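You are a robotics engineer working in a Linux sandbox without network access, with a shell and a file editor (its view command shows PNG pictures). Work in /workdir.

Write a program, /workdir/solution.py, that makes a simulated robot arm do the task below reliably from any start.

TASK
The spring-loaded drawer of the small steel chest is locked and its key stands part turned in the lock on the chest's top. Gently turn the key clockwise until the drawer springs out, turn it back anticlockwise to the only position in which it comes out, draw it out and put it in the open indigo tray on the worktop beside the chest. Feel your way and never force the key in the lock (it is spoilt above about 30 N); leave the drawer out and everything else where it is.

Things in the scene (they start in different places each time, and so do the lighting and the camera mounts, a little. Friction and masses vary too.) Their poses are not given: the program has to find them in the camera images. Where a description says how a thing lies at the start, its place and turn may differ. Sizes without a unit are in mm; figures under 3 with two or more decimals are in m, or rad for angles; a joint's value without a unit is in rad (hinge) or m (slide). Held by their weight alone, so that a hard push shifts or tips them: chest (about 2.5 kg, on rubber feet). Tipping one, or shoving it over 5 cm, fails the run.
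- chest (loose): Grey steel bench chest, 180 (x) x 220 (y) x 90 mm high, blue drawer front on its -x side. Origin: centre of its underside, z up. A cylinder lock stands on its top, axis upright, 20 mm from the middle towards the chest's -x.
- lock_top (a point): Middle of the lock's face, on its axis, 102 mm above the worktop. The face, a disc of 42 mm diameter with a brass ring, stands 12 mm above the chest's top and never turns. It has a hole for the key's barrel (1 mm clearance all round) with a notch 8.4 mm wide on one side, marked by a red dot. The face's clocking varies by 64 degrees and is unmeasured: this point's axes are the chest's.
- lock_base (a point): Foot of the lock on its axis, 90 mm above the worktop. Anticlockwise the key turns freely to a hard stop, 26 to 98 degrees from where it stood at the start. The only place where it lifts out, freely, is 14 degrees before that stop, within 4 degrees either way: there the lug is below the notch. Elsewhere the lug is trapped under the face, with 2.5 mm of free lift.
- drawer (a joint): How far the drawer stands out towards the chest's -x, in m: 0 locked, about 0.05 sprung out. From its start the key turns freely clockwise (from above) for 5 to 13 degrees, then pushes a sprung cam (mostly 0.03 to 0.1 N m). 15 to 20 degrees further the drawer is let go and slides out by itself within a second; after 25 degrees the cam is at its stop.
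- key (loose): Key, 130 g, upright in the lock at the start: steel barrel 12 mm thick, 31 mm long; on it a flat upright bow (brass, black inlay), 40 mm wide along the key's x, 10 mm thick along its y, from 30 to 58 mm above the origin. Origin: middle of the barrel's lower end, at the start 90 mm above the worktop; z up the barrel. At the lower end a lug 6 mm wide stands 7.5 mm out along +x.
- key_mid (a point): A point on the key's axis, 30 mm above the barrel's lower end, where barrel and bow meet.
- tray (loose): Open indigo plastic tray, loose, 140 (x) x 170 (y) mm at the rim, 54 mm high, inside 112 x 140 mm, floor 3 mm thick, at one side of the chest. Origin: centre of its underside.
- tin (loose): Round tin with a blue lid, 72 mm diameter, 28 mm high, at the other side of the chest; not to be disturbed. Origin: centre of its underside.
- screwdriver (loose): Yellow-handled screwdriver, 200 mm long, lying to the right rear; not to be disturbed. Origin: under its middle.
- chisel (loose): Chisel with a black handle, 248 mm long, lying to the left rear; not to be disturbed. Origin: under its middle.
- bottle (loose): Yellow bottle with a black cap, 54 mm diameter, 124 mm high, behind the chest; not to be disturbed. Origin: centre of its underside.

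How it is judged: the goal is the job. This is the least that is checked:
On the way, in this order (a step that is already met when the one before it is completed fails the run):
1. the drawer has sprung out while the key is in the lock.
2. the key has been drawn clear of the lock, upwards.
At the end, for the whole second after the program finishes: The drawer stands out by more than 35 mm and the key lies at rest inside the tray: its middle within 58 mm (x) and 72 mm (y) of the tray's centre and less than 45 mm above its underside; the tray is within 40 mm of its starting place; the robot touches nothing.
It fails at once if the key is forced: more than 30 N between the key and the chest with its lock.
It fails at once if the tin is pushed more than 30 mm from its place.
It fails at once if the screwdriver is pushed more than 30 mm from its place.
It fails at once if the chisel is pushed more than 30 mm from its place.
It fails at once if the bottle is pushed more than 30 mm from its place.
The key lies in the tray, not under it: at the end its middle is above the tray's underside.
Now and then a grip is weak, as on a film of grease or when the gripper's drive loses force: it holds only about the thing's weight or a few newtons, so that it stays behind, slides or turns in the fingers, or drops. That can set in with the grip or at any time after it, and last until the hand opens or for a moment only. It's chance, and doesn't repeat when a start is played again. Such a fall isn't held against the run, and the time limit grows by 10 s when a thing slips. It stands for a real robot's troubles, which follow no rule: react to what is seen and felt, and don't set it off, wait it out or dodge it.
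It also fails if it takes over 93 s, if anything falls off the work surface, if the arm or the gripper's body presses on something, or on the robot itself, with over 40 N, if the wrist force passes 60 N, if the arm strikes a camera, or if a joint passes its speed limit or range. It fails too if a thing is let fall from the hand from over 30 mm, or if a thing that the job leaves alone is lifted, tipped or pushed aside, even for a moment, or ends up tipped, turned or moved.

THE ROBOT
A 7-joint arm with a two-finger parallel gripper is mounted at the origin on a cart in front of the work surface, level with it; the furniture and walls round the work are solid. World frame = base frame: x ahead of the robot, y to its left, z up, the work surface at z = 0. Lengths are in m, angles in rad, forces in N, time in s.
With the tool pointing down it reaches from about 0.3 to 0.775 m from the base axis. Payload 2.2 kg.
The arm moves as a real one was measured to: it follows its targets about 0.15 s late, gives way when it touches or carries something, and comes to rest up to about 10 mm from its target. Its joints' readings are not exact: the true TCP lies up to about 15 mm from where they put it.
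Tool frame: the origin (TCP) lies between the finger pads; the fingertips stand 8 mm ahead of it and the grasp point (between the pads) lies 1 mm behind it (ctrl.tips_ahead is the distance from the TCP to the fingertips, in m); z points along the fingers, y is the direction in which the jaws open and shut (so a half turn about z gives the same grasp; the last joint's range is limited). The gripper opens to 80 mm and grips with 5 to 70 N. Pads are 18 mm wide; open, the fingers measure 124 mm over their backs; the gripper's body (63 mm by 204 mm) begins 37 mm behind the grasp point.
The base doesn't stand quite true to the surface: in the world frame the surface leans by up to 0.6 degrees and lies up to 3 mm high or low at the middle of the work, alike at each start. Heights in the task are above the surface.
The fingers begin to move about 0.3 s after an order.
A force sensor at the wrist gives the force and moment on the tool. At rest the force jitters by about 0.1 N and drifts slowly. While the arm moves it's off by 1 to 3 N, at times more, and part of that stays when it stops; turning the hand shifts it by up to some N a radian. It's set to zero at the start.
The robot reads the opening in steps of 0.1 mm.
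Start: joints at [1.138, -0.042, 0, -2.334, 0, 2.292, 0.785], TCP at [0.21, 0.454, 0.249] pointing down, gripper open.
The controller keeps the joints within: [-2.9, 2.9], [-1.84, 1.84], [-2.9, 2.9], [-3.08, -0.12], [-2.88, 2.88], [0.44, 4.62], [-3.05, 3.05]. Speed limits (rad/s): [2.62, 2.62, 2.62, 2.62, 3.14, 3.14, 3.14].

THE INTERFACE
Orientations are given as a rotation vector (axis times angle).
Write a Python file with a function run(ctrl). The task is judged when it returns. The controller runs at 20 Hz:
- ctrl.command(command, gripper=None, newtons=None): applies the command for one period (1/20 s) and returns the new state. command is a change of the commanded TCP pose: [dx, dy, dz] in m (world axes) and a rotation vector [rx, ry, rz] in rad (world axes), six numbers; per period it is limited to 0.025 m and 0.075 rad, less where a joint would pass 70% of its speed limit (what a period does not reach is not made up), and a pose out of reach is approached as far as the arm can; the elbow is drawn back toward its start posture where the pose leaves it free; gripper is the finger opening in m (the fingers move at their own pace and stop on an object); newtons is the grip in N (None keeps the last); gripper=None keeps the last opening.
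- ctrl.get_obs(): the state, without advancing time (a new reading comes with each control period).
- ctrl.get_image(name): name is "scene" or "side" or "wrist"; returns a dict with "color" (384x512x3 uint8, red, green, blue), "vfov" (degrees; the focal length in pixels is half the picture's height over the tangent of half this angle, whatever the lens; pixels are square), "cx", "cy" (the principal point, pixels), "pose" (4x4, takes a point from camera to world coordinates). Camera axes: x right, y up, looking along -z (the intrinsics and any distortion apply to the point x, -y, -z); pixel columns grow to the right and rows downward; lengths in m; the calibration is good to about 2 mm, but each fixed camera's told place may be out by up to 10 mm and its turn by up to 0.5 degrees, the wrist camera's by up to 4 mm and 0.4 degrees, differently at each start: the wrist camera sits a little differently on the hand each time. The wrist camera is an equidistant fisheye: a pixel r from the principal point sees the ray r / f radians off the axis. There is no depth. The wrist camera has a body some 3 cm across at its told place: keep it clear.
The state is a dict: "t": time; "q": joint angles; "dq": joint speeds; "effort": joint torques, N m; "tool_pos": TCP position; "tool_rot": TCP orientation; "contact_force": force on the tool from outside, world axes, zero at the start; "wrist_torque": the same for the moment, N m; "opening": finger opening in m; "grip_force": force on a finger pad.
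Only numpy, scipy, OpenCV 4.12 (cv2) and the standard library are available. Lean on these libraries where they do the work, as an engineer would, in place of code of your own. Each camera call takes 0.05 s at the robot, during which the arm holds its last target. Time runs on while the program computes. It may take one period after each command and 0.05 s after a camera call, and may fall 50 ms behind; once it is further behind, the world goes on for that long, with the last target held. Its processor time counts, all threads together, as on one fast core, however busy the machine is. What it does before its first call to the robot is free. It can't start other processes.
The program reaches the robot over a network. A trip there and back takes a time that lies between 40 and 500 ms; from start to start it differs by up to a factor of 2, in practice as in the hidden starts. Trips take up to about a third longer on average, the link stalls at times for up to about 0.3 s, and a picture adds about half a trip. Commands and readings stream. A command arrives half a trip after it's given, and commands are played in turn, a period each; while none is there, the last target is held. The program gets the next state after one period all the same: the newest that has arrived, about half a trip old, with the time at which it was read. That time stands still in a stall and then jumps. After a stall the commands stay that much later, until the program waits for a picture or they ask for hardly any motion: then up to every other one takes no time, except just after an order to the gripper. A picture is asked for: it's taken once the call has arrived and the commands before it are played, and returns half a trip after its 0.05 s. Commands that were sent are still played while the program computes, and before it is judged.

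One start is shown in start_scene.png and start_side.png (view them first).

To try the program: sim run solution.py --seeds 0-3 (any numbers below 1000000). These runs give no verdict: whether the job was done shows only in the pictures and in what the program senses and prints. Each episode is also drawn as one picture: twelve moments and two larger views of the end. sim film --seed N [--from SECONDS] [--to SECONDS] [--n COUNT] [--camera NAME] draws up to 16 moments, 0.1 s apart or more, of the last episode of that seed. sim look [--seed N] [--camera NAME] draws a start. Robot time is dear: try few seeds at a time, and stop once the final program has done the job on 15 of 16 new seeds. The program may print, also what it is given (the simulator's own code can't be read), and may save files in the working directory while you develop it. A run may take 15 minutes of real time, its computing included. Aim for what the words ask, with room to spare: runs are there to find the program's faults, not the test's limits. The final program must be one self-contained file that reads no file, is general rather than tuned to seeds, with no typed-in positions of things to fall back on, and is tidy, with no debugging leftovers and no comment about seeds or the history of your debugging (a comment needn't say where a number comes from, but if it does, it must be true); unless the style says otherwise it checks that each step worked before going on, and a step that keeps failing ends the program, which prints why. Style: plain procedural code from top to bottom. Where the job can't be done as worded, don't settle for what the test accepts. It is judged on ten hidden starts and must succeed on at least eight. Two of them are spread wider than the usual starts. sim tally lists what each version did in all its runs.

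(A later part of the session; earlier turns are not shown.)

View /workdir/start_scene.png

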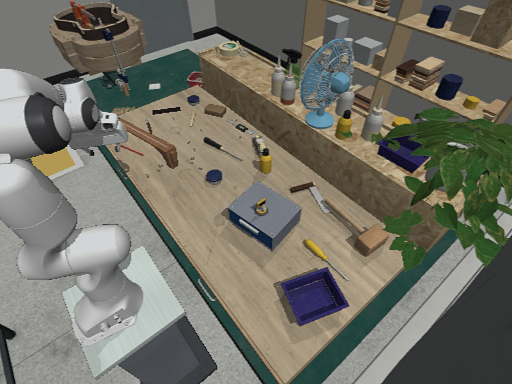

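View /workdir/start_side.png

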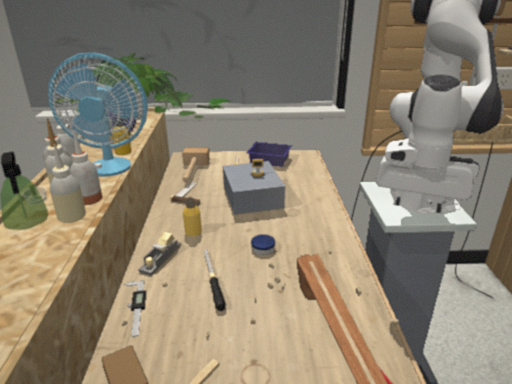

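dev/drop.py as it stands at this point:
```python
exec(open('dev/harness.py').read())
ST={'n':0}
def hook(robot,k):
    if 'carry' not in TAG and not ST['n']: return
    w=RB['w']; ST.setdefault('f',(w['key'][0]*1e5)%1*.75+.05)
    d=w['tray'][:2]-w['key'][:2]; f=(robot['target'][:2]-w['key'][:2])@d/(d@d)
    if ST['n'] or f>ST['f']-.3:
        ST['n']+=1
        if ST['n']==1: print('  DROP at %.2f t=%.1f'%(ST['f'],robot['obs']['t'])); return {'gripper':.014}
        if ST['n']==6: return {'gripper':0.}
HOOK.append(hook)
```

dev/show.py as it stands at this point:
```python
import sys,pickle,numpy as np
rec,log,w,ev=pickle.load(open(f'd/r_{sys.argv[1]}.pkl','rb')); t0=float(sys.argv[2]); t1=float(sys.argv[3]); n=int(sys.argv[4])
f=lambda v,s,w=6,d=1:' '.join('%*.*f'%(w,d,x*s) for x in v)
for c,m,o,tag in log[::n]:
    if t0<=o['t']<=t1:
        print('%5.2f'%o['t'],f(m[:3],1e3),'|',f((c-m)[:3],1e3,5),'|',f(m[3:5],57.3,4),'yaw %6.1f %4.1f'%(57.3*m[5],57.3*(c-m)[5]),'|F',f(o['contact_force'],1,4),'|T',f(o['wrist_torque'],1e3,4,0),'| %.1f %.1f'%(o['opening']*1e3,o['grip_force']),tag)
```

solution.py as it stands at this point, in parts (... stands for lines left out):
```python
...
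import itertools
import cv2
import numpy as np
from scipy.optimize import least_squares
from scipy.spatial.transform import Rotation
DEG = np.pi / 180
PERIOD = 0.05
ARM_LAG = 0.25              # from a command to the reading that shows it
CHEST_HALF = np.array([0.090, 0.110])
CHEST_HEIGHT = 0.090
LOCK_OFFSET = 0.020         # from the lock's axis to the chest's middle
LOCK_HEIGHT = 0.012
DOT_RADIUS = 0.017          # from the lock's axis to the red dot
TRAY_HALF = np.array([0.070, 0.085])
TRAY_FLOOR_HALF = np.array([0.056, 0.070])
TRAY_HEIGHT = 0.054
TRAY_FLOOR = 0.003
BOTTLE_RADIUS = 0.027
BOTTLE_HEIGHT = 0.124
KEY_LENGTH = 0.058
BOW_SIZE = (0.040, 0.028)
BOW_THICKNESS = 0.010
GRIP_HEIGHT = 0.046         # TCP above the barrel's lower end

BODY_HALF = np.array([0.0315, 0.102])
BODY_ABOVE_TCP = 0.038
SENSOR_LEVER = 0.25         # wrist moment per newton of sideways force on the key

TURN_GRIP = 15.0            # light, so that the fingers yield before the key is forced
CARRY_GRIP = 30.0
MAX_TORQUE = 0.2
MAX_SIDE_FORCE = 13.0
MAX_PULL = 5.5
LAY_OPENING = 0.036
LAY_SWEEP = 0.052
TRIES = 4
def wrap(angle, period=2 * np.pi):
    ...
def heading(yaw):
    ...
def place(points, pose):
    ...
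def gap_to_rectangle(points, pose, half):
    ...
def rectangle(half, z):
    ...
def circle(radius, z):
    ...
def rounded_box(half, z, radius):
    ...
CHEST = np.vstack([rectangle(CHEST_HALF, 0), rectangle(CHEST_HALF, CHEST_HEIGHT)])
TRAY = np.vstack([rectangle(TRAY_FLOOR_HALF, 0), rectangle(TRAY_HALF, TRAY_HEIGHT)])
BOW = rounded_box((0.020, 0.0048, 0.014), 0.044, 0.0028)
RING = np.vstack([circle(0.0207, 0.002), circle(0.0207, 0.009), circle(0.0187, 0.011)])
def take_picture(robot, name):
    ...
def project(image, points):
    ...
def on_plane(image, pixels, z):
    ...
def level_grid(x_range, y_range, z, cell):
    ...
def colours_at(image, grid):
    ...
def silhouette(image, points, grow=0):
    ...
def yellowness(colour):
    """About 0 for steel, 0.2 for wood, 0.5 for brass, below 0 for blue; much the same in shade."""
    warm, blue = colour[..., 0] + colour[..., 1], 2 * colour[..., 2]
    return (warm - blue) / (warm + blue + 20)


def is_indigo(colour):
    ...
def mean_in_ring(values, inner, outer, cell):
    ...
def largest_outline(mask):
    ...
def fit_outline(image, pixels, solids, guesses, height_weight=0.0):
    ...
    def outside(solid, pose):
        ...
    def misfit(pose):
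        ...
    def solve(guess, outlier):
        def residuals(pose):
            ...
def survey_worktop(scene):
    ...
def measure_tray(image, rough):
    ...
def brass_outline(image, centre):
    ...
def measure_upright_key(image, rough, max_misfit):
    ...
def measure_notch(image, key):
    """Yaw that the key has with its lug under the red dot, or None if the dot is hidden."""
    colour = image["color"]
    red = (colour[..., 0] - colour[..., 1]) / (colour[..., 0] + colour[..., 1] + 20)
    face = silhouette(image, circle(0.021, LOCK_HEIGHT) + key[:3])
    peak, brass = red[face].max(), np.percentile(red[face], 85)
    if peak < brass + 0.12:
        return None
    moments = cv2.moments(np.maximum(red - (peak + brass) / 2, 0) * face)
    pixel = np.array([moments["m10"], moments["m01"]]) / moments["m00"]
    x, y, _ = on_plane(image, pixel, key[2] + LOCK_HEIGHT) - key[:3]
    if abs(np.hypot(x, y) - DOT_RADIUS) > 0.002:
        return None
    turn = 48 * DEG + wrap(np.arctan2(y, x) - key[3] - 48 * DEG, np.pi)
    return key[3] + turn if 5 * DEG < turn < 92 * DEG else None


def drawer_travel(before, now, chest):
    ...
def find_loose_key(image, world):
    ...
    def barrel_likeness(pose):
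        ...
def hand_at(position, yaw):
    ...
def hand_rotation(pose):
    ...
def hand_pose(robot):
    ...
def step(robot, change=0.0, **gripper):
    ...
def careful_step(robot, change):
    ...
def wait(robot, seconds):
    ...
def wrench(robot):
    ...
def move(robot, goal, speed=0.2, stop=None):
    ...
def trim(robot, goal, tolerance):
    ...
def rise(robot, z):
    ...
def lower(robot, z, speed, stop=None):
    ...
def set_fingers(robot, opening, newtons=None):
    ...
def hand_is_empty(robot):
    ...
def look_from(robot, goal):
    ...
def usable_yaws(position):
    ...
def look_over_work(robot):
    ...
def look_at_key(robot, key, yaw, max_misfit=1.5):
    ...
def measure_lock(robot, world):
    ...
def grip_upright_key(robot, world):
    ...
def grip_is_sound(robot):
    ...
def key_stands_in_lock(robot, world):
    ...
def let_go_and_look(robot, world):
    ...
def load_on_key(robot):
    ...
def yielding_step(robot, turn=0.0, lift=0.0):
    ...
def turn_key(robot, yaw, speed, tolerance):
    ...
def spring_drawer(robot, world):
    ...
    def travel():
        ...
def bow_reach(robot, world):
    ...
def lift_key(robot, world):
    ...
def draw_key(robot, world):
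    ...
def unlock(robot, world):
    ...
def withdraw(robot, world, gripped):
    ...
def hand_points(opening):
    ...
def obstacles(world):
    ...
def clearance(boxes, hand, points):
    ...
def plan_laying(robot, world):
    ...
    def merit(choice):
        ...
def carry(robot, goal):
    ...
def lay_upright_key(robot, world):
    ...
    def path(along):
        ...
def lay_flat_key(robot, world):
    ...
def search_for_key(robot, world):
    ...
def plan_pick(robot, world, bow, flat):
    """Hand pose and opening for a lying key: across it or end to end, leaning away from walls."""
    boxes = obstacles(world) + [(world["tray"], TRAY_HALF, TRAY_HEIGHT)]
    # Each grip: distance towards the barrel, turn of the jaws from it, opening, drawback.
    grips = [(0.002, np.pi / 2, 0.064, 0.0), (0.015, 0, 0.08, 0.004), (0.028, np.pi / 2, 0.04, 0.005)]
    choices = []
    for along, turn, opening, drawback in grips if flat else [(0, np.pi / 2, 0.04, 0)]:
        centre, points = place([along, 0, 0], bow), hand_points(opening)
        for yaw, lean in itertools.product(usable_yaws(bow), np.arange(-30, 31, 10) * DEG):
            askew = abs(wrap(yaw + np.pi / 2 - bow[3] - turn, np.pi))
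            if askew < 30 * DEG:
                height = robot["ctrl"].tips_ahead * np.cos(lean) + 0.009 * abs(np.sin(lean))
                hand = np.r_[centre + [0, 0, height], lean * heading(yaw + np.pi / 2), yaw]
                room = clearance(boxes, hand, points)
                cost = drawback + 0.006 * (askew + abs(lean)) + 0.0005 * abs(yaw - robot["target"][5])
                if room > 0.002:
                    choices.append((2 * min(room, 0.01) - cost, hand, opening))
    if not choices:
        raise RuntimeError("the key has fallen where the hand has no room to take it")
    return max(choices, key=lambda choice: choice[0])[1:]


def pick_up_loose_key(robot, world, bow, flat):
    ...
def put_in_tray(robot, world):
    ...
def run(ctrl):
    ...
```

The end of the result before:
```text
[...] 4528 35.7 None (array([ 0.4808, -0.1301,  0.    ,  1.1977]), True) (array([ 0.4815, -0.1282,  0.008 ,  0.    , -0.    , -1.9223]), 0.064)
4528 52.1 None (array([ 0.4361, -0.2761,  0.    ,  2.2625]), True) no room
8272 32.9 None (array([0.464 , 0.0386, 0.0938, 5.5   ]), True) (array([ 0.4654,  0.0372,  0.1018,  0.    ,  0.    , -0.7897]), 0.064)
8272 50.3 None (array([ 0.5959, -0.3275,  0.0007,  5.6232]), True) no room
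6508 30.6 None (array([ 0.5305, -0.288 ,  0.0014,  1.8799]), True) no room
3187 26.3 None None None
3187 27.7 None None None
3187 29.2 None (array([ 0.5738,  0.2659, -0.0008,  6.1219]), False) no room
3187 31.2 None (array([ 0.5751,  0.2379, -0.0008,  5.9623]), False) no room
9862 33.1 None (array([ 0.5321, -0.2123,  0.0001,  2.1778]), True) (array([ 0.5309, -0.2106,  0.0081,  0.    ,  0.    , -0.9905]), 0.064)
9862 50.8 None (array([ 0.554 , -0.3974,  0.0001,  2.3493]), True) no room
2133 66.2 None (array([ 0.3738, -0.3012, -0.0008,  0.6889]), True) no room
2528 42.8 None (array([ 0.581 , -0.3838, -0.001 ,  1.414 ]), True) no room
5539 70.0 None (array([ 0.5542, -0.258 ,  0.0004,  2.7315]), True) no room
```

```bash
cd /workdir; sed -i 's/np.arange(-30, 31, 10) \* DEG/np.arange(-30, 11, 10) * DEG/' solution.py; sim run dev/drop.py --seeds 15,18 | cut -c1-200; sim run dev/harness.py --seeds 14,21 | cut -c1-200
```

```bash
cd /workdir; sed -n '340,900p' solution.py; awk 'length>105' solution.py | wc -l
```

```text
seed 15: ran (51.65 s, 0.33 s of it while the program computed)
  peaks (forces smoothed over 0.04 s; joint_speed as a share of its limit): {'wrist_N': 9.02, 'joint_speed': 0.43}
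  printed:
       12.9 grip_upright_key -> True
       22.3 spring_drawer -> True
    the drawer is out
       30.6 lift_key -> out
    the key is out of the lock
      DROP at 0.20 t=30.6
       31.4 carry -> False
       31.4 lay_upright_key -> None
       32.9 find_loose_key -> (array([0.4592, 0.0535, 0.0944, 5.0836]), True)
    the key lies outside the tray
       32.9 plan_pick -> (array([ 0.46  ,  0.0517,  0.1024, -0.    , -0.    ,  1.9487]), 0.064)
       40.5 pick_up_loose_key -> True
       44.0 carry -> True
       47.6 lay_flat_key -> None
       50.3 find_loose_key -> (array([ 0.4235, -0.3572,  0.0062,  5.5191]), True)
    done: the key lies in the tray
      notch 53.5 start -15.7 chest -12.8 key [ 0.4862 -0.0208  0.0944  0.6595] tray [ 0.4246 -0.368   0.0002 -0.3211] shift [ 0.002 -0.    -0.   ] brass_limit 0.28 wood 0.14 reach [358, 358]
      cw 45.1 maxTz 0.059 travel [0, 0, 0, 0, 0, 0, 0, 0, 48, 48]
      d/r_8498.pkl
seed 18: ran (58.42 s, 0.19 s of it while the program computed)
  peaks (forces smoothed over 0.04 s; joint_speed as a share of its limit): {'wrist_N': 7.18, 'joint_speed': 0.33}
  printed:
       12.4 grip_upright_key -> True
       22.4 spring_drawer -> True
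    the drawer is out
       32.0 lift_key -> out
    the key is out of the lock
      DROP at 0.18 t=32.0
       32.8 carry -> False
       32.8 lay_upright_key -> None
    the key has fallen back into the lock
       39.8 grip_upright_key -> True
       43.6 lift_key -> out
       46.6 carry -> True
       54.4 lay_upright_key -> None
       57.0 find_loose_key -> (array([0.4054, 0.3184, 0.0005, 2.7718]), True)
    done: the key lies in the tray
      notch 77.1 start -15.1 chest -12.4 key [0.5742 0.1063 0.0958 1.0831] tray [0.4078 0.3376 0.0046 1.2024] shift [-0.0016  0.0006  0.0003] brass_limit 0.31 wood 0.16 reach [357, 357, 359, 358]
      cw 47.6 maxTz 0.046 travel [0, 0, 0, 0, 0, 0, 0, 0, 0, 46, 46]
      d/r_1005.pkl
seed 15 drawn, picture: /workdir/pics/film_35_15.png
seed 18 drawn, picture: /workdir/pics/film_35_18.png
2 run
seed 14: ran (55.16 s, 0.32 s of it while the program computed)
  peaks (forces smoothed over 0.04 s; joint_speed as a share of its limit): {'wrist_N': 6.91, 'joint_speed': 0.4}
  printed:
       12.8 grip_upright_key -> True
       14.8 spring_drawer -> False
    the drawer is not out yet: taking a new grip
       18.0 let_go_and_look -> True
       22.5 grip_upright_key -> True
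       32.1 spring_drawer -> True
    the drawer is out
       40.6 lift_key -> out
    the key is out of the lock
       43.5 carry -> True
       51.1 lay_upright_key -> None
       53.8 find_loose_key -> (array([ 0.5997, -0.2671,  0.0001,  2.8371]), True)
    done: the key lies in the tray
      notch 56.1 start 2.7 chest 7.7 key [0.5373 0.036  0.0971 1.0272] tray [ 0.6011 -0.2557  0.0003  1.4264] shift [-0.0013  0.0005  0.0002] brass_limit 0.24 wood 0.15 reach [355, 354]
      cw 45.1 maxTz 0.065 travel [0, 0, 0, 0, 0, 0, 0, 0, 0, 0, 0, 0, 46, 46]
      d/r_3560.pkl
seed 21: ran (46.3 s, 0.28 s of it while the program computed)
  peaks (forces smoothed over 0.04 s; joint_speed as a share of its limit): {'wrist_N': 8.1, 'joint_speed': 0.37}
  printed:
       12.1 grip_upright_key -> True
       23.0 spring_drawer -> True
    the drawer is out
       31.4 lift_key -> out
    the key is out of the lock
       34.5 carry -> True
       42.2 lay_upright_key -> None
       44.8 find_loose_key -> (array([ 0.4095, -0.2512,  0.0003,  3.4623]), True)
    done: the key lies in the tray
      notch 53.4 start -10.9 chest -9.8 key [ 0.5831 -0.0183  0.0936  0.7412] tray [ 0.4073 -0.2517 -0.0012  2.0165] shift [-0.0014 -0.0008 -0.0003] brass_limit 0.30 wood 0.14 reach [356, 356]
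      cw 50.1 maxTz 0.060 travel [0, 0, 0, 0, 0, 0, 0, 0, 0, 0, 46, 48]
      d/r_3006.pkl
seed 14 drawn, picture: /workdir/pics/film_37_14.png
seed 21 drawn, picture: /workdir/pics/film_37_21.png
2 run
```

```text
        has_inlay = np.mean(brightness < 0.5 * np.percentile(brightness, 80)) > 0.15
        error = abs(max(sides) - BOW_SIZE[0]) + abs(min(sides) - BOW_SIZE[1]) + 0.008 * (not has_inlay)
        off_way = min(np.linalg.norm(centre - np.linspace(chest[:2], world["tray"][:2], 10), axis=1))
        if error < best_error and off_way < 0.2:
            flat = min(sides) > 0.02
            yaw = (angle + 90 * ((sides[0] > sides[1]) == flat)) * DEG
            best, best_error = (np.array([*centre, surface, yaw]), flat), error
    if best is None:
        return None

    def barrel_likeness(pose):
        strips = colours_at(image, place(level_grid((0.02, 0.036), (-0.015, 0.02), 0.008, 0.005), pose))
        left, middle, right = strips.mean(0)[[0, 3, 6]]
        contrast = min(np.abs(middle - left).sum(), np.abs(middle - right).sum()) / (middle.sum() + 30)
        return min(contrast, 0.25) - 3 * abs(yellowness(middle))

    return max(best[0], best[0] + [0, 0, 0, np.pi], key=barrel_likeness), best[1]


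# ---------------------------------------------------------------- moving the arm

def hand_at(position, yaw):
    return np.array([*position, 0, 0, yaw])


def hand_rotation(pose):
    return Rotation.from_rotvec([pose[3], pose[4], 0]) * Rotation.from_euler("xz", [np.pi, pose[5]])


def hand_pose(robot):
    """The hand's measured pose, with its yaw within half a turn of the commanded one."""
    obs = robot["obs"]
    axes = Rotation.from_rotvec(obs["tool_rot"]).as_matrix()
    tilt = np.array([axes[1, 2], -axes[0, 2]]) / np.sinc(np.arccos(np.clip(-axes[2, 2], -1, 1)) / np.pi)
    level = Rotation.from_rotvec([-tilt[0], -tilt[1], 0]).apply(axes[:, 0])
    yaw = robot["target"][5] + wrap(np.arctan2(level[1], level[0]) - robot["target"][5])
    return np.r_[obs["tool_pos"], tilt, yaw]


def step(robot, change=0.0, **gripper):
    """Shift the commanded pose and wait one period, or longer while the link stalls."""
    ctrl, old, read_at = robot["ctrl"], robot["target"], robot["obs"]["t"]
    new = robot["target"] = old + change
    turn = (hand_rotation(new) * hand_rotation(old).inv()).as_rotvec()
    robot["obs"] = ctrl.command(np.r_[new[:3] - old[:3], turn], **gripper)
    return robot["obs"]["t"] > read_at


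def careful_step(robot, change):
    """A step near or in contact: nothing more is commanded until a new reading has come."""
    fresh = step(robot, change)
    for _ in range(20):
        fresh = fresh or step(robot)


def wait(robot, seconds):
    """Hold still; returns the mean force and moment of the last readings."""
    readings = []
    for _ in range(round(seconds / PERIOD)):
        careful_step(robot, 0.0)
        readings.append(wrench(robot))
    return np.mean(readings[-5:], 0)


def wrench(robot):
    return np.r_[robot["obs"]["contact_force"], robot["obs"]["wrist_torque"]]


def move(robot, goal, speed=0.2, stop=None):
    """Glide to goal in free space; returns False if stop(robot) cut the move short."""
    way = goal - robot["target"]
    seconds = max(np.linalg.norm(way[:3]) / speed, np.linalg.norm(way[3:]) / 0.9) + 0.3
    share = np.linspace(0, 1, int(seconds / PERIOD) + 2)
    for part in np.diff(share ** 2 * (3 - 2 * share)):
        step(robot, way * part)
        if stop and stop(robot):
            return False
    return True


def trim(robot, goal, tolerance):
    """Work off the error that the joints' friction leaves after a move."""
    wait(robot, 0.25)
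    allowed = np.array([tolerance, tolerance, 2 * tolerance, 0.4 * DEG, 0.4 * DEG, 0.5 * DEG])
    for _ in range(40):
        error = goal - hand_pose(robot)
        if (np.abs(error) < allowed).all():
            break
        careful_step(robot, 0.1 * error)


def rise(robot, z):
    goal = robot["target"].copy()
    goal[2] = max(goal[2], z)
    move(robot, goal, speed=0.12)


def lower(robot, z, speed, stop=None):
    """Go straight down to height z; returns True if the hand met something on the way."""
    free = wait(robot, 0.25)
    line = hand_pose(robot)
    pushes = [0.0, 0.0]
    for _ in range(int((line[2] - z + 0.02) / speed / PERIOD)):
        pose = hand_pose(robot)
        pushes.append(wrench(robot)[2] - free[2])
        if min(pushes[-3:]) > 3.0 or pushes[-1] > 8.0:
            step(robot, np.array([0, 0, ARM_LAG * speed + 0.001, 0, 0, 0]))
            return True
        if pose[2] < z + ARM_LAG * speed or (stop and stop(robot)):
            break
        change = 0.06 * (line - pose)
        change[2] = -speed * PERIOD
        careful_step(robot, change)
    return False


def set_fingers(robot, opening, newtons=None):
    """Order an opening and wait until the fingers have come to rest; returns the opening."""
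    step(robot, gripper=opening, newtons=newtons)
    wait(robot, 0.5)
    for _ in range(20):
        before = robot["obs"]["opening"]
        wait(robot, 0.1)
        if abs(robot["obs"]["opening"] - before) < 0.0003:
            break
    return robot["obs"]["opening"]


def hand_is_empty(robot):
    return robot["obs"]["opening"] < 0.005


def look_from(robot, goal):
    move(robot, goal)
    wait(robot, 0.3)
    return take_picture(robot, "wrist")


def usable_yaws(position):
    """Yaws of the hand at position that leave the last joint well inside its range."""
    return np.arctan2(position[1], position[0]) + np.arange(-105, 196, 5) * DEG


# ---------------------------------------------------------------- looking the work over

def look_over_work(robot):
    """Find chest, tray and key; returns what is known about the world."""
    scene = take_picture(robot, "scene")
    chest, rough_tray, bottle = survey_worktop(scene)
    across = rough_tray[:2] - chest[:2]
    height = max(0.33, 0.9 * np.linalg.norm(across))
    yaw = wrap(np.arctan2(across[1], across[0]) + np.pi / 2, np.pi)
    rough_key = np.r_[place([-LOCK_OFFSET, 0, CHEST_HEIGHT], chest), chest[3]]
    for extra in (0.0, 0.04, 0.08):
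        image = look_from(robot, hand_at([*chest[:2] + across / 2, height + extra], yaw))
        tray = measure_tray(image, rough_tray)
        if tray is not None:
            key = measure_upright_key(image, rough_key, 1.5)
            return {"scene_chest": chest, "tray": tray, "bottle": bottle,
                    "key": rough_key if key is None else key,
                    "wood": np.percentile(yellowness(image["color"]), 75)}
    raise RuntimeError("the wrist camera does not find the tray")


def look_at_key(robot, key, yaw, max_misfit=1.5):
    image = look_from(robot, hand_at(key[:3] + [0, 0, 0.11], yaw))
    return image, measure_upright_key(image, key, max_misfit)


def measure_lock(robot, world):
    """Measure key and notch from the side, then the key along its bow.

    Both views must put the lock in the same place, which gives the error in the
    wrist camera's told place.
    """
    yaws = usable_yaws(world["key"])
    for turn in np.array([-70, -50, 100, -85]) * DEG:
        side_yaw = np.clip(world["key"][3] + turn, yaws[0], yaws[-1])
        side, side_key = look_at_key(robot, world["key"], side_yaw)
        notch = None if side_key is None else measure_notch(side, side_key)
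        if notch is None:
            continue
        along, key = look_at_key(robot, side_key, side_key[3])
        if key is None or abs(key[3] - side_key[3]) > 4 * DEG:
            continue
        level_axes = along["turn"].T[:, :2]
        parted = ((along["turn"] - side["turn"]) @ level_axes)[:2]
        shift = np.linalg.solve(parted, side_key[:2] - key[:2])
        if np.linalg.norm(shift) > 0.008:
            continue
        robot["camera_shift"] = level_axes @ shift
        bow_top = silhouette(along, place(rectangle((0.017, 0.002), KEY_LENGTH), key))
        world["brass_limit"] = (np.median(yellowness(along["color"])[bow_top]) + world["wood"]) / 2
        key = np.r_[key[:2] + shift, key[2], (key[3] + side_key[3]) / 2]
        chest_yaw = world["scene_chest"][3]
        world["chest"] = np.r_[key[:2] + LOCK_OFFSET * heading(chest_yaw), key[2] - CHEST_HEIGHT, chest_yaw]
        world["key"], world["start_yaw"], world["notch"] = key, key[3], notch
        return
    raise RuntimeError("the key and the lock's red dot could not be measured")


# ---------------------------------------------------------------- the key in the lock

def grip_upright_key(robot, world):
    """Take the bow between the pads; returns True if it sits flat in them."""
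    key = world["key"]
    goal = hand_at(key[:3] + [0, 0, GRIP_HEIGHT], key[3])
    step(robot, gripper=0.04)
    move(robot, goal + [0, 0, 0.03, 0, 0, 0], speed=0.1)
    if lower(robot, goal[2], 0.035):
        return False
    trim(robot, goal, 0.0006)
    robot["unloaded"] = wait(robot, 0.25)
    set_fingers(robot, 0.0, TURN_GRIP)
    return grip_is_sound(robot)


def grip_is_sound(robot):
    obs = robot["obs"]
    return abs(obs["opening"] - BOW_THICKNESS) < 0.0012 and obs["grip_force"] > TURN_GRIP / 2


def key_stands_in_lock(robot, world):
    """Look at the lock from either side; if the key stands there, note its pose."""
    key = world["key"]
    for turn in (35 * DEG, -35 * DEG):
        _, seen = look_at_key(robot, key, key[3] + turn, max_misfit=6)
        if seen is not None and np.linalg.norm(seen[:2] - key[:2]) < 0.01:
            world["key"] = seen
            return True
    return False


def let_go_and_look(robot, world):
    """Release the key and measure it anew; returns True if it stands in the lock."""
    world["key"][3] = hand_pose(robot)[5]
    set_fingers(robot, 0.045)
    rise(robot, world["key"][2] + 0.09)
    return key_stands_in_lock(robot, world)


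def load_on_key(robot):
    """Force and twist on the held key; the moment gives the sideways force with less noise."""
    load = wrench(robot) - robot["unloaded"]
    return np.array([-load[4], load[3]]) / SENSOR_LEVER, load[2], load[5]


def yielding_step(robot, turn=0.0, lift=0.0):
    """Turn or lift the key, keeping the hand upright and giving way to sideways force."""
    side, push, _ = load_on_key(robot)
    give = 6e-5 * np.clip(side - np.clip(side, -0.3, 0.3), -8, 8)
    lift += 5e-5 * max(push - 2.0, 0)
    careful_step(robot, np.r_[give, lift, -0.04 * hand_pose(robot)[3:5], turn])


def turn_key(robot, yaw, speed, tolerance):
    """Turn the held key to yaw; returns "done", "slipped" or "blocked"."""
    twists = [0.0]
    for _ in range(60 + int(abs(yaw - hand_pose(robot)[5]) / speed / PERIOD)):
        error = yaw - hand_pose(robot)[5]
        side, _, twist = load_on_key(robot)
        twists.append(-np.sign(error) * twist)
        if min(twists[-2:]) > MAX_TORQUE or np.linalg.norm(side) > MAX_SIDE_FORCE:
            for _ in range(4):
                yielding_step(robot, turn=-np.sign(error) * 0.8 * DEG)
            return "blocked"
        if not grip_is_sound(robot):
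            return "slipped"
        if abs(error) < tolerance:
            return "done"
        rate = np.clip(1.8 * abs(error), 4 * DEG, speed)
        yielding_step(robot, turn=np.sign(error) * rate * PERIOD)
    return "blocked"


def spring_drawer(robot, world):
    """Turn clockwise in small steps, watching the drawer; returns True once it is out."""
    def travel():
        return drawer_travel(world["shut"], take_picture(robot, "scene"), world["scene_chest"])

    for turn in np.arange(25, 68, 2.5) * DEG:
        outcome = turn_key(robot, world["start_yaw"] - turn, 10 * DEG, 1.0 * DEG)
        if outcome != "done" or travel() > 0.006:
            for _ in range(4):
                wait(robot, 0.25)
                if travel() > 0.035:
                    return True
            if outcome != "done":
                return False
    return False


def bow_reach(robot, world):
    """Lowest row of the wrist picture that the held bow reaches: it rises as the key slides down."""
    image = take_picture(robot, "wrist")
    hand = hand_pose(robot)
    held = np.r_[hand[:3] - [0, 0, GRIP_HEIGHT], hand[5]]
    brass = (yellowness(image["color"]) > world["brass_limit"]) & silhouette(image, place(BOW, held), grow=8)
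    return np.flatnonzero(brass.sum(1) > 8).max(initial=0)


def lift_key(robot, world):
    """Lift the held key; returns "out", or puts it back and returns "slipped" or "trapped"."""
    reach = bow_reach(robot, world)
    seated, seated_target = hand_pose(robot)[2], robot["target"][2]
    pulls = [0.0, 0.0]
    outcome, seen_to_follow = "trapped", False
    for _ in range(160):
        risen = hand_pose(robot)[2] - seated
        side, push, _ = load_on_key(robot)
        pulls.append(-push)
        if hand_is_empty(robot):
            return "slipped"
        if risen > 0.034:
            return "out"
        if min(pulls[-3:]) > MAX_PULL or pulls[-1] > 2 * MAX_PULL or np.linalg.norm(side) > MAX_SIDE_FORCE:
            break
        if risen > 0.005 and not seen_to_follow:
            seen_to_follow = grip_is_sound(robot) and bow_reach(robot, world) > reach - 6
            if not seen_to_follow:
                outcome = "slipped"
                break
        yielding_step(robot, lift=(0.012 if risen < LOCK_HEIGHT else 0.03) * PERIOD)
    while robot["target"][2] > seated_target:
        careful_step(robot, np.array([0, 0, -0.03 * PERIOD, 0, 0, 0]))
    for _ in range(40):
        if hand_pose(robot)[2] < seated + 0.0015 or load_on_key(robot)[1] > 2.5:
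            break
        yielding_step(robot, lift=-0.01 * PERIOD)
    wait(robot, 0.3)
    return outcome


def draw_key(robot, world):
    """Turn back to the notch and lift, feeling either side of it; returns True if the key is out."""
    for offset in np.array([0, -3.5, 3.5, -7, 7]) * DEG:
        if turn_key(robot, world["notch"] + offset, 20 * DEG, 0.6 * DEG) != "done":
            return False
        outcome = lift_key(robot, world)
        if outcome != "trapped":
            return outcome == "out"
    return False


def unlock(robot, world):
    for _ in range(TRIES):
        if grip_upright_key(robot, world):
            if "shut" not in world:
                world["shut"] = take_picture(robot, "scene")
            if spring_drawer(robot, world):
                return
        print("the drawer is not out yet: taking a new grip")
        if not let_go_and_look(robot, world):
            raise RuntimeError("the key is no longer to be seen in the lock")
    raise RuntimeError("the drawer does not spring out under a gentle turn")


def withdraw(robot, world, gripped):
    """Get the key out of the lock; returns True if it is still in the hand then."""
    for _ in range(TRIES):
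        if (gripped or grip_upright_key(robot, world)) and draw_key(robot, world):
            step(robot, newtons=CARRY_GRIP)
            world["key"][3] = world["notch"]
            return True
        print("the key has not come with the hand: looking for it")
        gripped = False
        if not let_go_and_look(robot, world):
            return False
    raise RuntimeError("the key does not come out under a gentle pull")


# ---------------------------------------------------------------- the key into the tray

def hand_points(opening):
    """Points on the gripper's body, fingers and camera, in the tool frame."""
    body = level_grid((-1, 1.1), (-1, 1.1), 1, 0.25).reshape(-1, 3) * [*BODY_HALF, -BODY_ABOVE_TCP]
    half = opening / 2
    return np.vstack([body, body - [0, 0, 0.05],
                      rectangle((0.009, half), 0.002), rectangle((0.009, half + 0.012), 0.002),
                      rectangle((0.012, half + 0.022), -0.025),
                      rectangle((0.02, 0.02), -0.063) + [0.077, -0.011, 0]])


def obstacles(world):
    """Chest, open drawer, lock and bottle as boxes: (pose, half size, height)."""
    chest = world["chest"]
    drawer = np.r_[place([-0.065, 0, 0], chest), chest[3]]
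    return [(chest, CHEST_HALF, CHEST_HEIGHT), (drawer, CHEST_HALF, CHEST_HEIGHT - 0.005),
            (world["key"], 0.02, LOCK_HEIGHT), (world["bottle"], BOTTLE_RADIUS + 0.015, BOTTLE_HEIGHT)]


def clearance(boxes, hand, points):
    """Least room between the hand's points and the boxes."""
    points = hand_rotation(hand).apply(points) + hand[:3]
    return min(np.maximum(gap_to_rectangle(points, pose, half), points[:, 2] - pose[2] - height).min()
               for pose, half, height in boxes)


def plan_laying(robot, world):
    """Yaw of the hand over the tray, and the way along the jaws in which to lay the key."""
    tray, now = world["tray"], robot["target"][5]
    boxes, points = obstacles(world), hand_points(LAY_OPENING)

    def merit(choice):
        yaw, way = choice
        room = min(clearance(boxes, hand_at([*tray[:2] + shift * way, tray[2] + 0.025], yaw), points)
                   for shift in (-LAY_SWEEP / 2, LAY_SWEEP / 2))
        return 2 * min(room, 0.025) + 0.02 * abs(way @ heading(tray[3] + np.pi / 2)) - 0.004 * abs(yaw - now)

    return max(((yaw, side * heading(yaw + np.pi / 2)) for yaw in usable_yaws(tray) for side in (-1, 1)),
               key=merit)


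def carry(robot, goal):
    """Carry the key level to goal; returns False if it is lost on the way."""
    if not move(robot, goal, speed=0.18, stop=hand_is_empty):
        return False
    trim(robot, goal, 0.003)
    return not hand_is_empty(robot)


def lay_upright_key(robot, world):
    """Stand the key on the tray's floor, then let it lean down on one finger as the hand draws aside."""
    tray = world["tray"]
    yaw, way = plan_laying(robot, world)
    floor = tray[2] + TRAY_FLOOR
    if not carry(robot, hand_at([*tray[:2] - LAY_SWEEP / 2 * way, hand_pose(robot)[2]], yaw)):
        return
    above = robot["target"].copy()
    above[2] = floor + GRIP_HEIGHT + 0.035
    if move(robot, above, speed=0.1, stop=hand_is_empty):
        lower(robot, floor + GRIP_HEIGHT - 0.015, 0.02, stop=hand_is_empty)
    if hand_is_empty(robot):
        return
    set_fingers(robot, LAY_OPENING)
    unloaded = wait(robot, 0.15)
    start = hand_pose(robot)
    sink = np.clip(start[2] - floor - 0.029, 0, 0.018)
    speed = 0.02

    def path(along):
        return start + [*along * way, -np.interp(along, (0.016, 0.038), (0, sink)), 0, 0, 0]

    for _ in range(120):
        pose = hand_pose(robot)
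        along = (pose - start)[:2] @ way
        if along > LAY_SWEEP - 0.005:
            break
        ahead = along + ARM_LAG * speed
        change = path(ahead + speed * PERIOD) - path(ahead) + 0.1 * (path(along) - pose)
        if wrench(robot)[2] - unloaded[2] > 1.5:
            change[2] = max(change[2], 0.0002)
        careful_step(robot, change)
    wait(robot, 0.4)


def lay_flat_key(robot, world):
    """Lower a key that was picked up lying as far as the tray's rim lets the hand go."""
    tray = world["tray"]
    yaw, _ = plan_laying(robot, world)
    if not carry(robot, hand_at([*tray[:2], hand_pose(robot)[2]], yaw)):
        return
    lowest = tray[2] + TRAY_HEIGHT - BODY_ABOVE_TCP + 0.011
    above = robot["target"].copy()
    above[2] = lowest + 0.04
    move(robot, above, speed=0.1)
    lower(robot, lowest, 0.025, stop=hand_is_empty)
    set_fingers(robot, robot["obs"]["opening"] + 0.012)


def search_for_key(robot, world):
    """Look for the released key below the hand, then along its way from lock to tray.

    Returns what find_loose_key does, or None if the key is back in the lock.
    """
    here, lock, tray = hand_pose(robot), world["key"][:2], world["tray"][:2]
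    rise(robot, 0.19)
    step(robot, gripper=0.08)
    for spot, height in ((here[:2], 0.22), ((lock + tray) / 2, 0.30), (lock, 0.28), (tray, 0.28)):
        yaws = usable_yaws(spot)
        image = look_from(robot, hand_at([*spot, height], np.clip(here[5], yaws[0], yaws[-1])))
        if measure_upright_key(image, world["key"], 6) is not None and key_stands_in_lock(robot, world):
            return None
        found = find_loose_key(image, world)
        if found is not None:
            seen_tray = measure_tray(image, world["tray"])
            if seen_tray is not None and np.linalg.norm(seen_tray[:2] - tray) < 0.03:
                world["tray"] = seen_tray
            return found
    raise RuntimeError("the key is nowhere to be seen")


def plan_pick(robot, world, bow, flat):
    """Hand pose and opening for a lying key: across it or end to end, leaning away from walls."""
    boxes = obstacles(world) + [(world["tray"], TRAY_HALF, TRAY_HEIGHT)]
    # Each grip: distance towards the barrel, turn of the jaws from it, opening, drawback.
    grips = [(0.002, np.pi / 2, 0.064, 0.0), (0.015, 0, 0.08, 0.004), (0.028, np.pi / 2, 0.04, 0.005)]
    choices = []
    for along, turn, opening, drawback in grips if flat else [(0, np.pi / 2, 0.04, 0)]:
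        centre, points = place([along, 0, 0], bow), hand_points(opening)
        for yaw, lean in itertools.product(usable_yaws(bow), np.arange(-30, 11, 10) * DEG):
            askew = abs(wrap(yaw + np.pi / 2 - bow[3] - turn, np.pi))
            if askew < 30 * DEG:
                height = robot["ctrl"].tips_ahead * np.cos(lean) + 0.009 * abs(np.sin(lean))
                hand = np.r_[centre + [0, 0, height], lean * heading(yaw + np.pi / 2), yaw]
                room = clearance(boxes, hand, points)
                cost = drawback + 0.006 * (askew + abs(lean)) + 0.0005 * abs(yaw - robot["target"][5])
                if room > 0.002:
                    choices.append((2 * min(room, 0.01) - cost, hand, opening))
    if not choices:
        raise RuntimeError("the key has fallen where the hand has no room to take it")
    return max(choices, key=lambda choice: choice[0])[1:]


def pick_up_loose_key(robot, world, bow, flat):
    """Feel down to the surface, grip the lying key and raise it; returns True if it is held."""
    grip, opening = plan_pick(robot, world, bow, flat)
    clear, above = grip.copy(), grip.copy()
    clear[2] = world["chest"][2] + CHEST_HEIGHT + 0.06
    above[2] += 0.025
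    step(robot, gripper=opening)
    move(robot, clear)
    move(robot, above, speed=0.1)
    trim(robot, above, 0.002)
    lower(robot, grip[2] - 0.012, 0.015)
    set_fingers(robot, 0.0, CARRY_GRIP)
    rise(robot, clear[2])
    return not hand_is_empty(robot)


def put_in_tray(robot, world):
    """From the gripped key in the lock to the key seen in the tray, fetching it if it falls."""
    if withdraw(robot, world, gripped=True):
        print("the key is out of the lock")
        lay_upright_key(robot, world)
    for tries_left in reversed(range(TRIES)):
        found = search_for_key(robot, world)
        if found is not None and gap_to_rectangle(found[0], world["tray"], TRAY_FLOOR_HALF) < 0:
            return
        if not tries_left:
            raise RuntimeError("the key could not be brought into the tray")
        if found is None:
            print("the key has fallen back into the lock")
            if withdraw(robot, world, gripped=False):
                lay_upright_key(robot, world)
        else:
            print("the key lies outside the tray")
            if pick_up_loose_key(robot, world, *found):
                lay_flat_key(robot, world)


def run(ctrl):
    robot = {"ctrl": ctrl, "obs": ctrl.get_obs(), "target": np.zeros(6), "camera_shift": np.zeros(3)}
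    robot["target"] = hand_pose(robot)
    try:
        world = look_over_work(robot)
        measure_lock(robot, world)
        unlock(robot, world)
        print("the drawer is out")
        put_in_tray(robot, world)
        print("done: the key lies in the tray")
4
```

```bash
cd /workdir; python3 - <<'E'
s=open('solution.py').read()
def rep(a,b):
    global s
    assert s.count(a)==1,(a,s.count(a)); s=s.replace(a,b)
def sect(a,b,new):
    global s
    i=s.index(a); j=s.index(b,i); s=s[:i]+new+s[j:]
rep("Shift the commanded pose and wait one period, or longer while the link stalls.","Shift the commanded pose and wait one period; returns True if a new reading has come.")
rep('''    for _ in range(20):
        fresh = fresh or step(robot)
''','''    for _ in range(20):
        if fresh:
            break
        fresh = step(robot)
''')
sect('def set_fingers','def hand_is_empty','''def set_fingers(robot, opening, newtons=None):
    """Order an opening and wait until the fingers have moved and come to rest."""
    start = robot["obs"]["opening"]
    step(robot, gripper=opening, newtons=newtons)
    wait(robot, 0.4)
    for _ in range(15):
        before = robot["obs"]["opening"]
        wait(robot, 0.1)
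        if abs(before - start) > 0.001 and abs(robot["obs"]["opening"] - before) < 0.0003:
            break


''')
rep('''    brass = (yellowness(image["color"]) > world["brass_limit"]) & silhouette(image, place(BOW, held), grow=8)
''','''    brass = yellowness(image["color"]) > world["brass_limit"]
    brass &= silhouette(image, place(BOW, held), grow=8)
''')
rep('''        if min(pulls[-3:]) > MAX_PULL or pulls[-1] > 2 * MAX_PULL or np.linalg.norm(side) > MAX_SIDE_FORCE:
''','''        caught = min(pulls[-3:]) > MAX_PULL or pulls[-1] > 2 * MAX_PULL
        if caught or np.linalg.norm(side) > MAX_SIDE_FORCE:
''')
rep('''        return 2 * min(room, 0.025) + 0.02 * abs(way @ heading(tray[3] + np.pi / 2)) - 0.004 * abs(yaw - now)
''','''        lengthways = abs(way @ heading(tray[3] + np.pi / 2))
        return 2 * min(room, 0.025) + 0.02 * lengthways - 0.004 * abs(yaw - now)
''')
rep('''        chest_yaw = world["scene_chest"][3]
        world["chest"] = np.r_[key[:2] + LOCK_OFFSET * heading(chest_yaw), key[2] - CHEST_HEIGHT, chest_yaw]
''','''        lock = np.r_[key[:3], world["scene_chest"][3]]
        world["chest"] = np.r_[place([LOCK_OFFSET, 0, -CHEST_HEIGHT], lock), lock[3]]
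''')
rep("TURN_GRIP = 15.0            # light, so that the fingers yield before the key is forced","TURN_GRIP = 15.0            # light while the key is in the lock")
rep('''    for turn in np.arange(25, 68, 2.5) * DEG:''','''    # The key's play in the lock adds to the turn that the cam needs.
    for turn in np.arange(25, 68, 2.5) * DEG:''')
rep('''    turn = 48 * DEG + wrap(''','''    # The bow looks the same from both ends, but the notch lies 12 to 84 degrees anticlockwise.
    turn = 48 * DEG + wrap(''')
rep("About 0 for steel, 0.2 for wood, 0.5 for brass,","About 0 for steel, 0.15 for wood, 0.45 for brass,")
rep("def unlock(robot, world):\n",'def unlock(robot, world):\n    """Grip the key and turn it until the drawer is out, with a new grip if one fails."""\n')
open('solution.py','w').write(s)
E
python3 dev/show.py 3560 12.5 14 4;python3 dev/show.py 3006 38.5 42.6 5; sim film --seed 21 --from 39.4 --to 42.7 --n 12 --camera wrist; python3 -m py_compile solution.py; rm -rf __pycache__
```

View /workdir/pics/part_4_21.png

```text
12.60  537.1   36.0  141.9 |   2.8  -2.2  -1.9 |  0.0  0.0 yaw    2.7  1.2 |F -0.1  0.2 -0.1 |T    3  -22    0 | 23.5 0.0 grip_upri/set_finge
12.80  537.1   36.0  141.9 |   2.8  -2.2  -1.9 |  0.0  0.0 yaw    2.8  1.2 |F -0.2  0.5  0.2 |T   26   25   -1 | 9.9 15.0 grip_upri/set_finge
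13.18  537.1   36.0  141.9 |   2.8  -2.2  -1.9 |  0.0  0.0 yaw    2.8  1.2 |F -0.0  0.4  0.0 |T   -5   -6   -3 | 10.0 6.2 spring_dr
13.57  537.1   36.0  141.9 |   2.8  -2.2  -1.9 |  0.0  0.0 yaw    2.8  1.2 |F -0.2  0.3  0.2 |T   -9    2    2 | 10.0 6.2 spring_dr
13.96  537.1   36.0  141.9 |   2.8  -2.2  -1.9 |  0.0  0.0 yaw    2.8  1.2 |F -0.2  0.3  0.1 |T  -16    6    1 | 10.0 6.2 spring_dr
38.60  381.1 -258.2   49.5 |   3.3  -4.8  -4.3 | -0.0 -0.8 yaw  103.1  0.6 |F -0.5  0.1  1.5 |T   -4  159    2 | 9.8 30.0 lay_uprig/set_finge
38.85  380.9 -258.0   49.0 |   3.6  -5.0  -3.7 |  0.0 -0.8 yaw  103.1  0.6 |F  0.2 -0.0  0.3 |T  -55   31   13 | 19.9 0.0 lay_uprig/set_finge
39.10  380.9 -258.0   48.4 |   3.5  -5.0  -3.1 |  0.1 -0.8 yaw  103.0  0.6 |F  0.0  0.2  0.1 |T  -66   30   13 | 35.7 0.0 lay_uprig/set_finge
39.35  381.0 -258.0   48.5 |   3.4  -4.9  -3.2 |  0.1 -0.8 yaw  103.0  0.7 |F  0.1 -0.1  0.0 |T  -61   45    5 | 36.0 0.0 lay_uprig
39.60  381.8 -257.8   48.6 |   7.5  -4.0  -3.4 |  0.1 -0.9 yaw  103.1  0.6 |F -0.1 -0.0  0.3 |T  -67   60    2 | 36.0 0.0 lay_uprig
39.85  386.6 -257.2   49.0 |   7.6  -3.4  -4.0 |  0.1 -1.1 yaw  103.4  0.2 |F -0.2  0.1  0.3 |T  -57   32    0 | 36.0 0.0 lay_uprig
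40.10  391.2 -257.0   48.5 |   7.7  -2.1  -3.6 |  0.0 -1.3 yaw  103.7 -0.3 |F -0.2 -0.4  0.1 |T  -57   39    3 | 36.0 0.0 lay_uprig
40.35  396.0 -256.5   48.0 |   7.6  -0.6  -6.1 |  0.0 -1.5 yaw  103.6 -0.6 |F -0.5 -0.7  0.4 |T  -82   72    5 | 36.0 0.1 lay_uprig
40.60  401.1 -253.8   45.0 |   7.2  -1.6  -6.5 |  0.1 -1.5 yaw  103.3 -0.5 |F -0.4  0.4  0.3 |T  -45   82  -11 | 36.0 0.0 lay_uprig
40.85  406.9 -251.5   41.1 |   6.4  -2.7  -6.4 |  0.1 -1.3 yaw  103.0 -0.3 |F -0.3 -0.4  0.0 |T  -56   44   -4 | 36.0 0.0 lay_uprig
41.10  411.9 -250.5   37.4 |   6.2  -2.8  -6.6 |  0.1 -1.2 yaw  102.9 -0.2 |F  0.3  0.4  0.6 |T  -77   50    1 | 36.0 0.0 lay_uprig
41.35  417.2 -249.5   33.5 |   5.8  -2.9  -3.9 |  0.1 -1.1 yaw  102.9 -0.2 |F  0.0  0.4  0.4 |T  -56   44   -6 | 36.0 0.0 lay_uprig
41.60  423.0 -248.8   32.3 |   4.9  -2.4  -2.8 | -0.0 -1.2 yaw  103.0 -0.2 |F -0.1 -0.1 -0.2 |T  -66   43   -6 | 36.0 0.0 lay_uprig
41.85  428.0 -247.5   32.5 |   3.8  -2.6  -3.0 |  0.0 -1.1 yaw  103.0 -0.2 |F -0.3 -0.5 -0.1 |T  -62   34   -4 | 36.0 0.0 lay_uprig
42.10  431.3 -246.5   32.2 |   0.4  -3.6  -2.7 |  0.1 -1.0 yaw  103.0 -0.2 |F  0.1 -0.2  0.0 |T  -59   27    6 | 36.0 0.0 lay_uprig
42.35  431.3 -246.5   31.9 |   0.5  -3.7   1.4 |  0.1 -0.9 yaw  103.0 -0.2 |F -0.3  0.0  0.2 |T  -63   31   -7 | 36.0 0.0 move
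42.60  433.2 -247.5   33.2 |  -1.5  -2.6  20.1 |  0.1 -1.0 yaw  103.0 -0.2 |F -0.5 -0.0 -0.5 |T  -52   41   -5 | 36.0 0.0 move
picture: /workdir/pics/part_4_21.png
```

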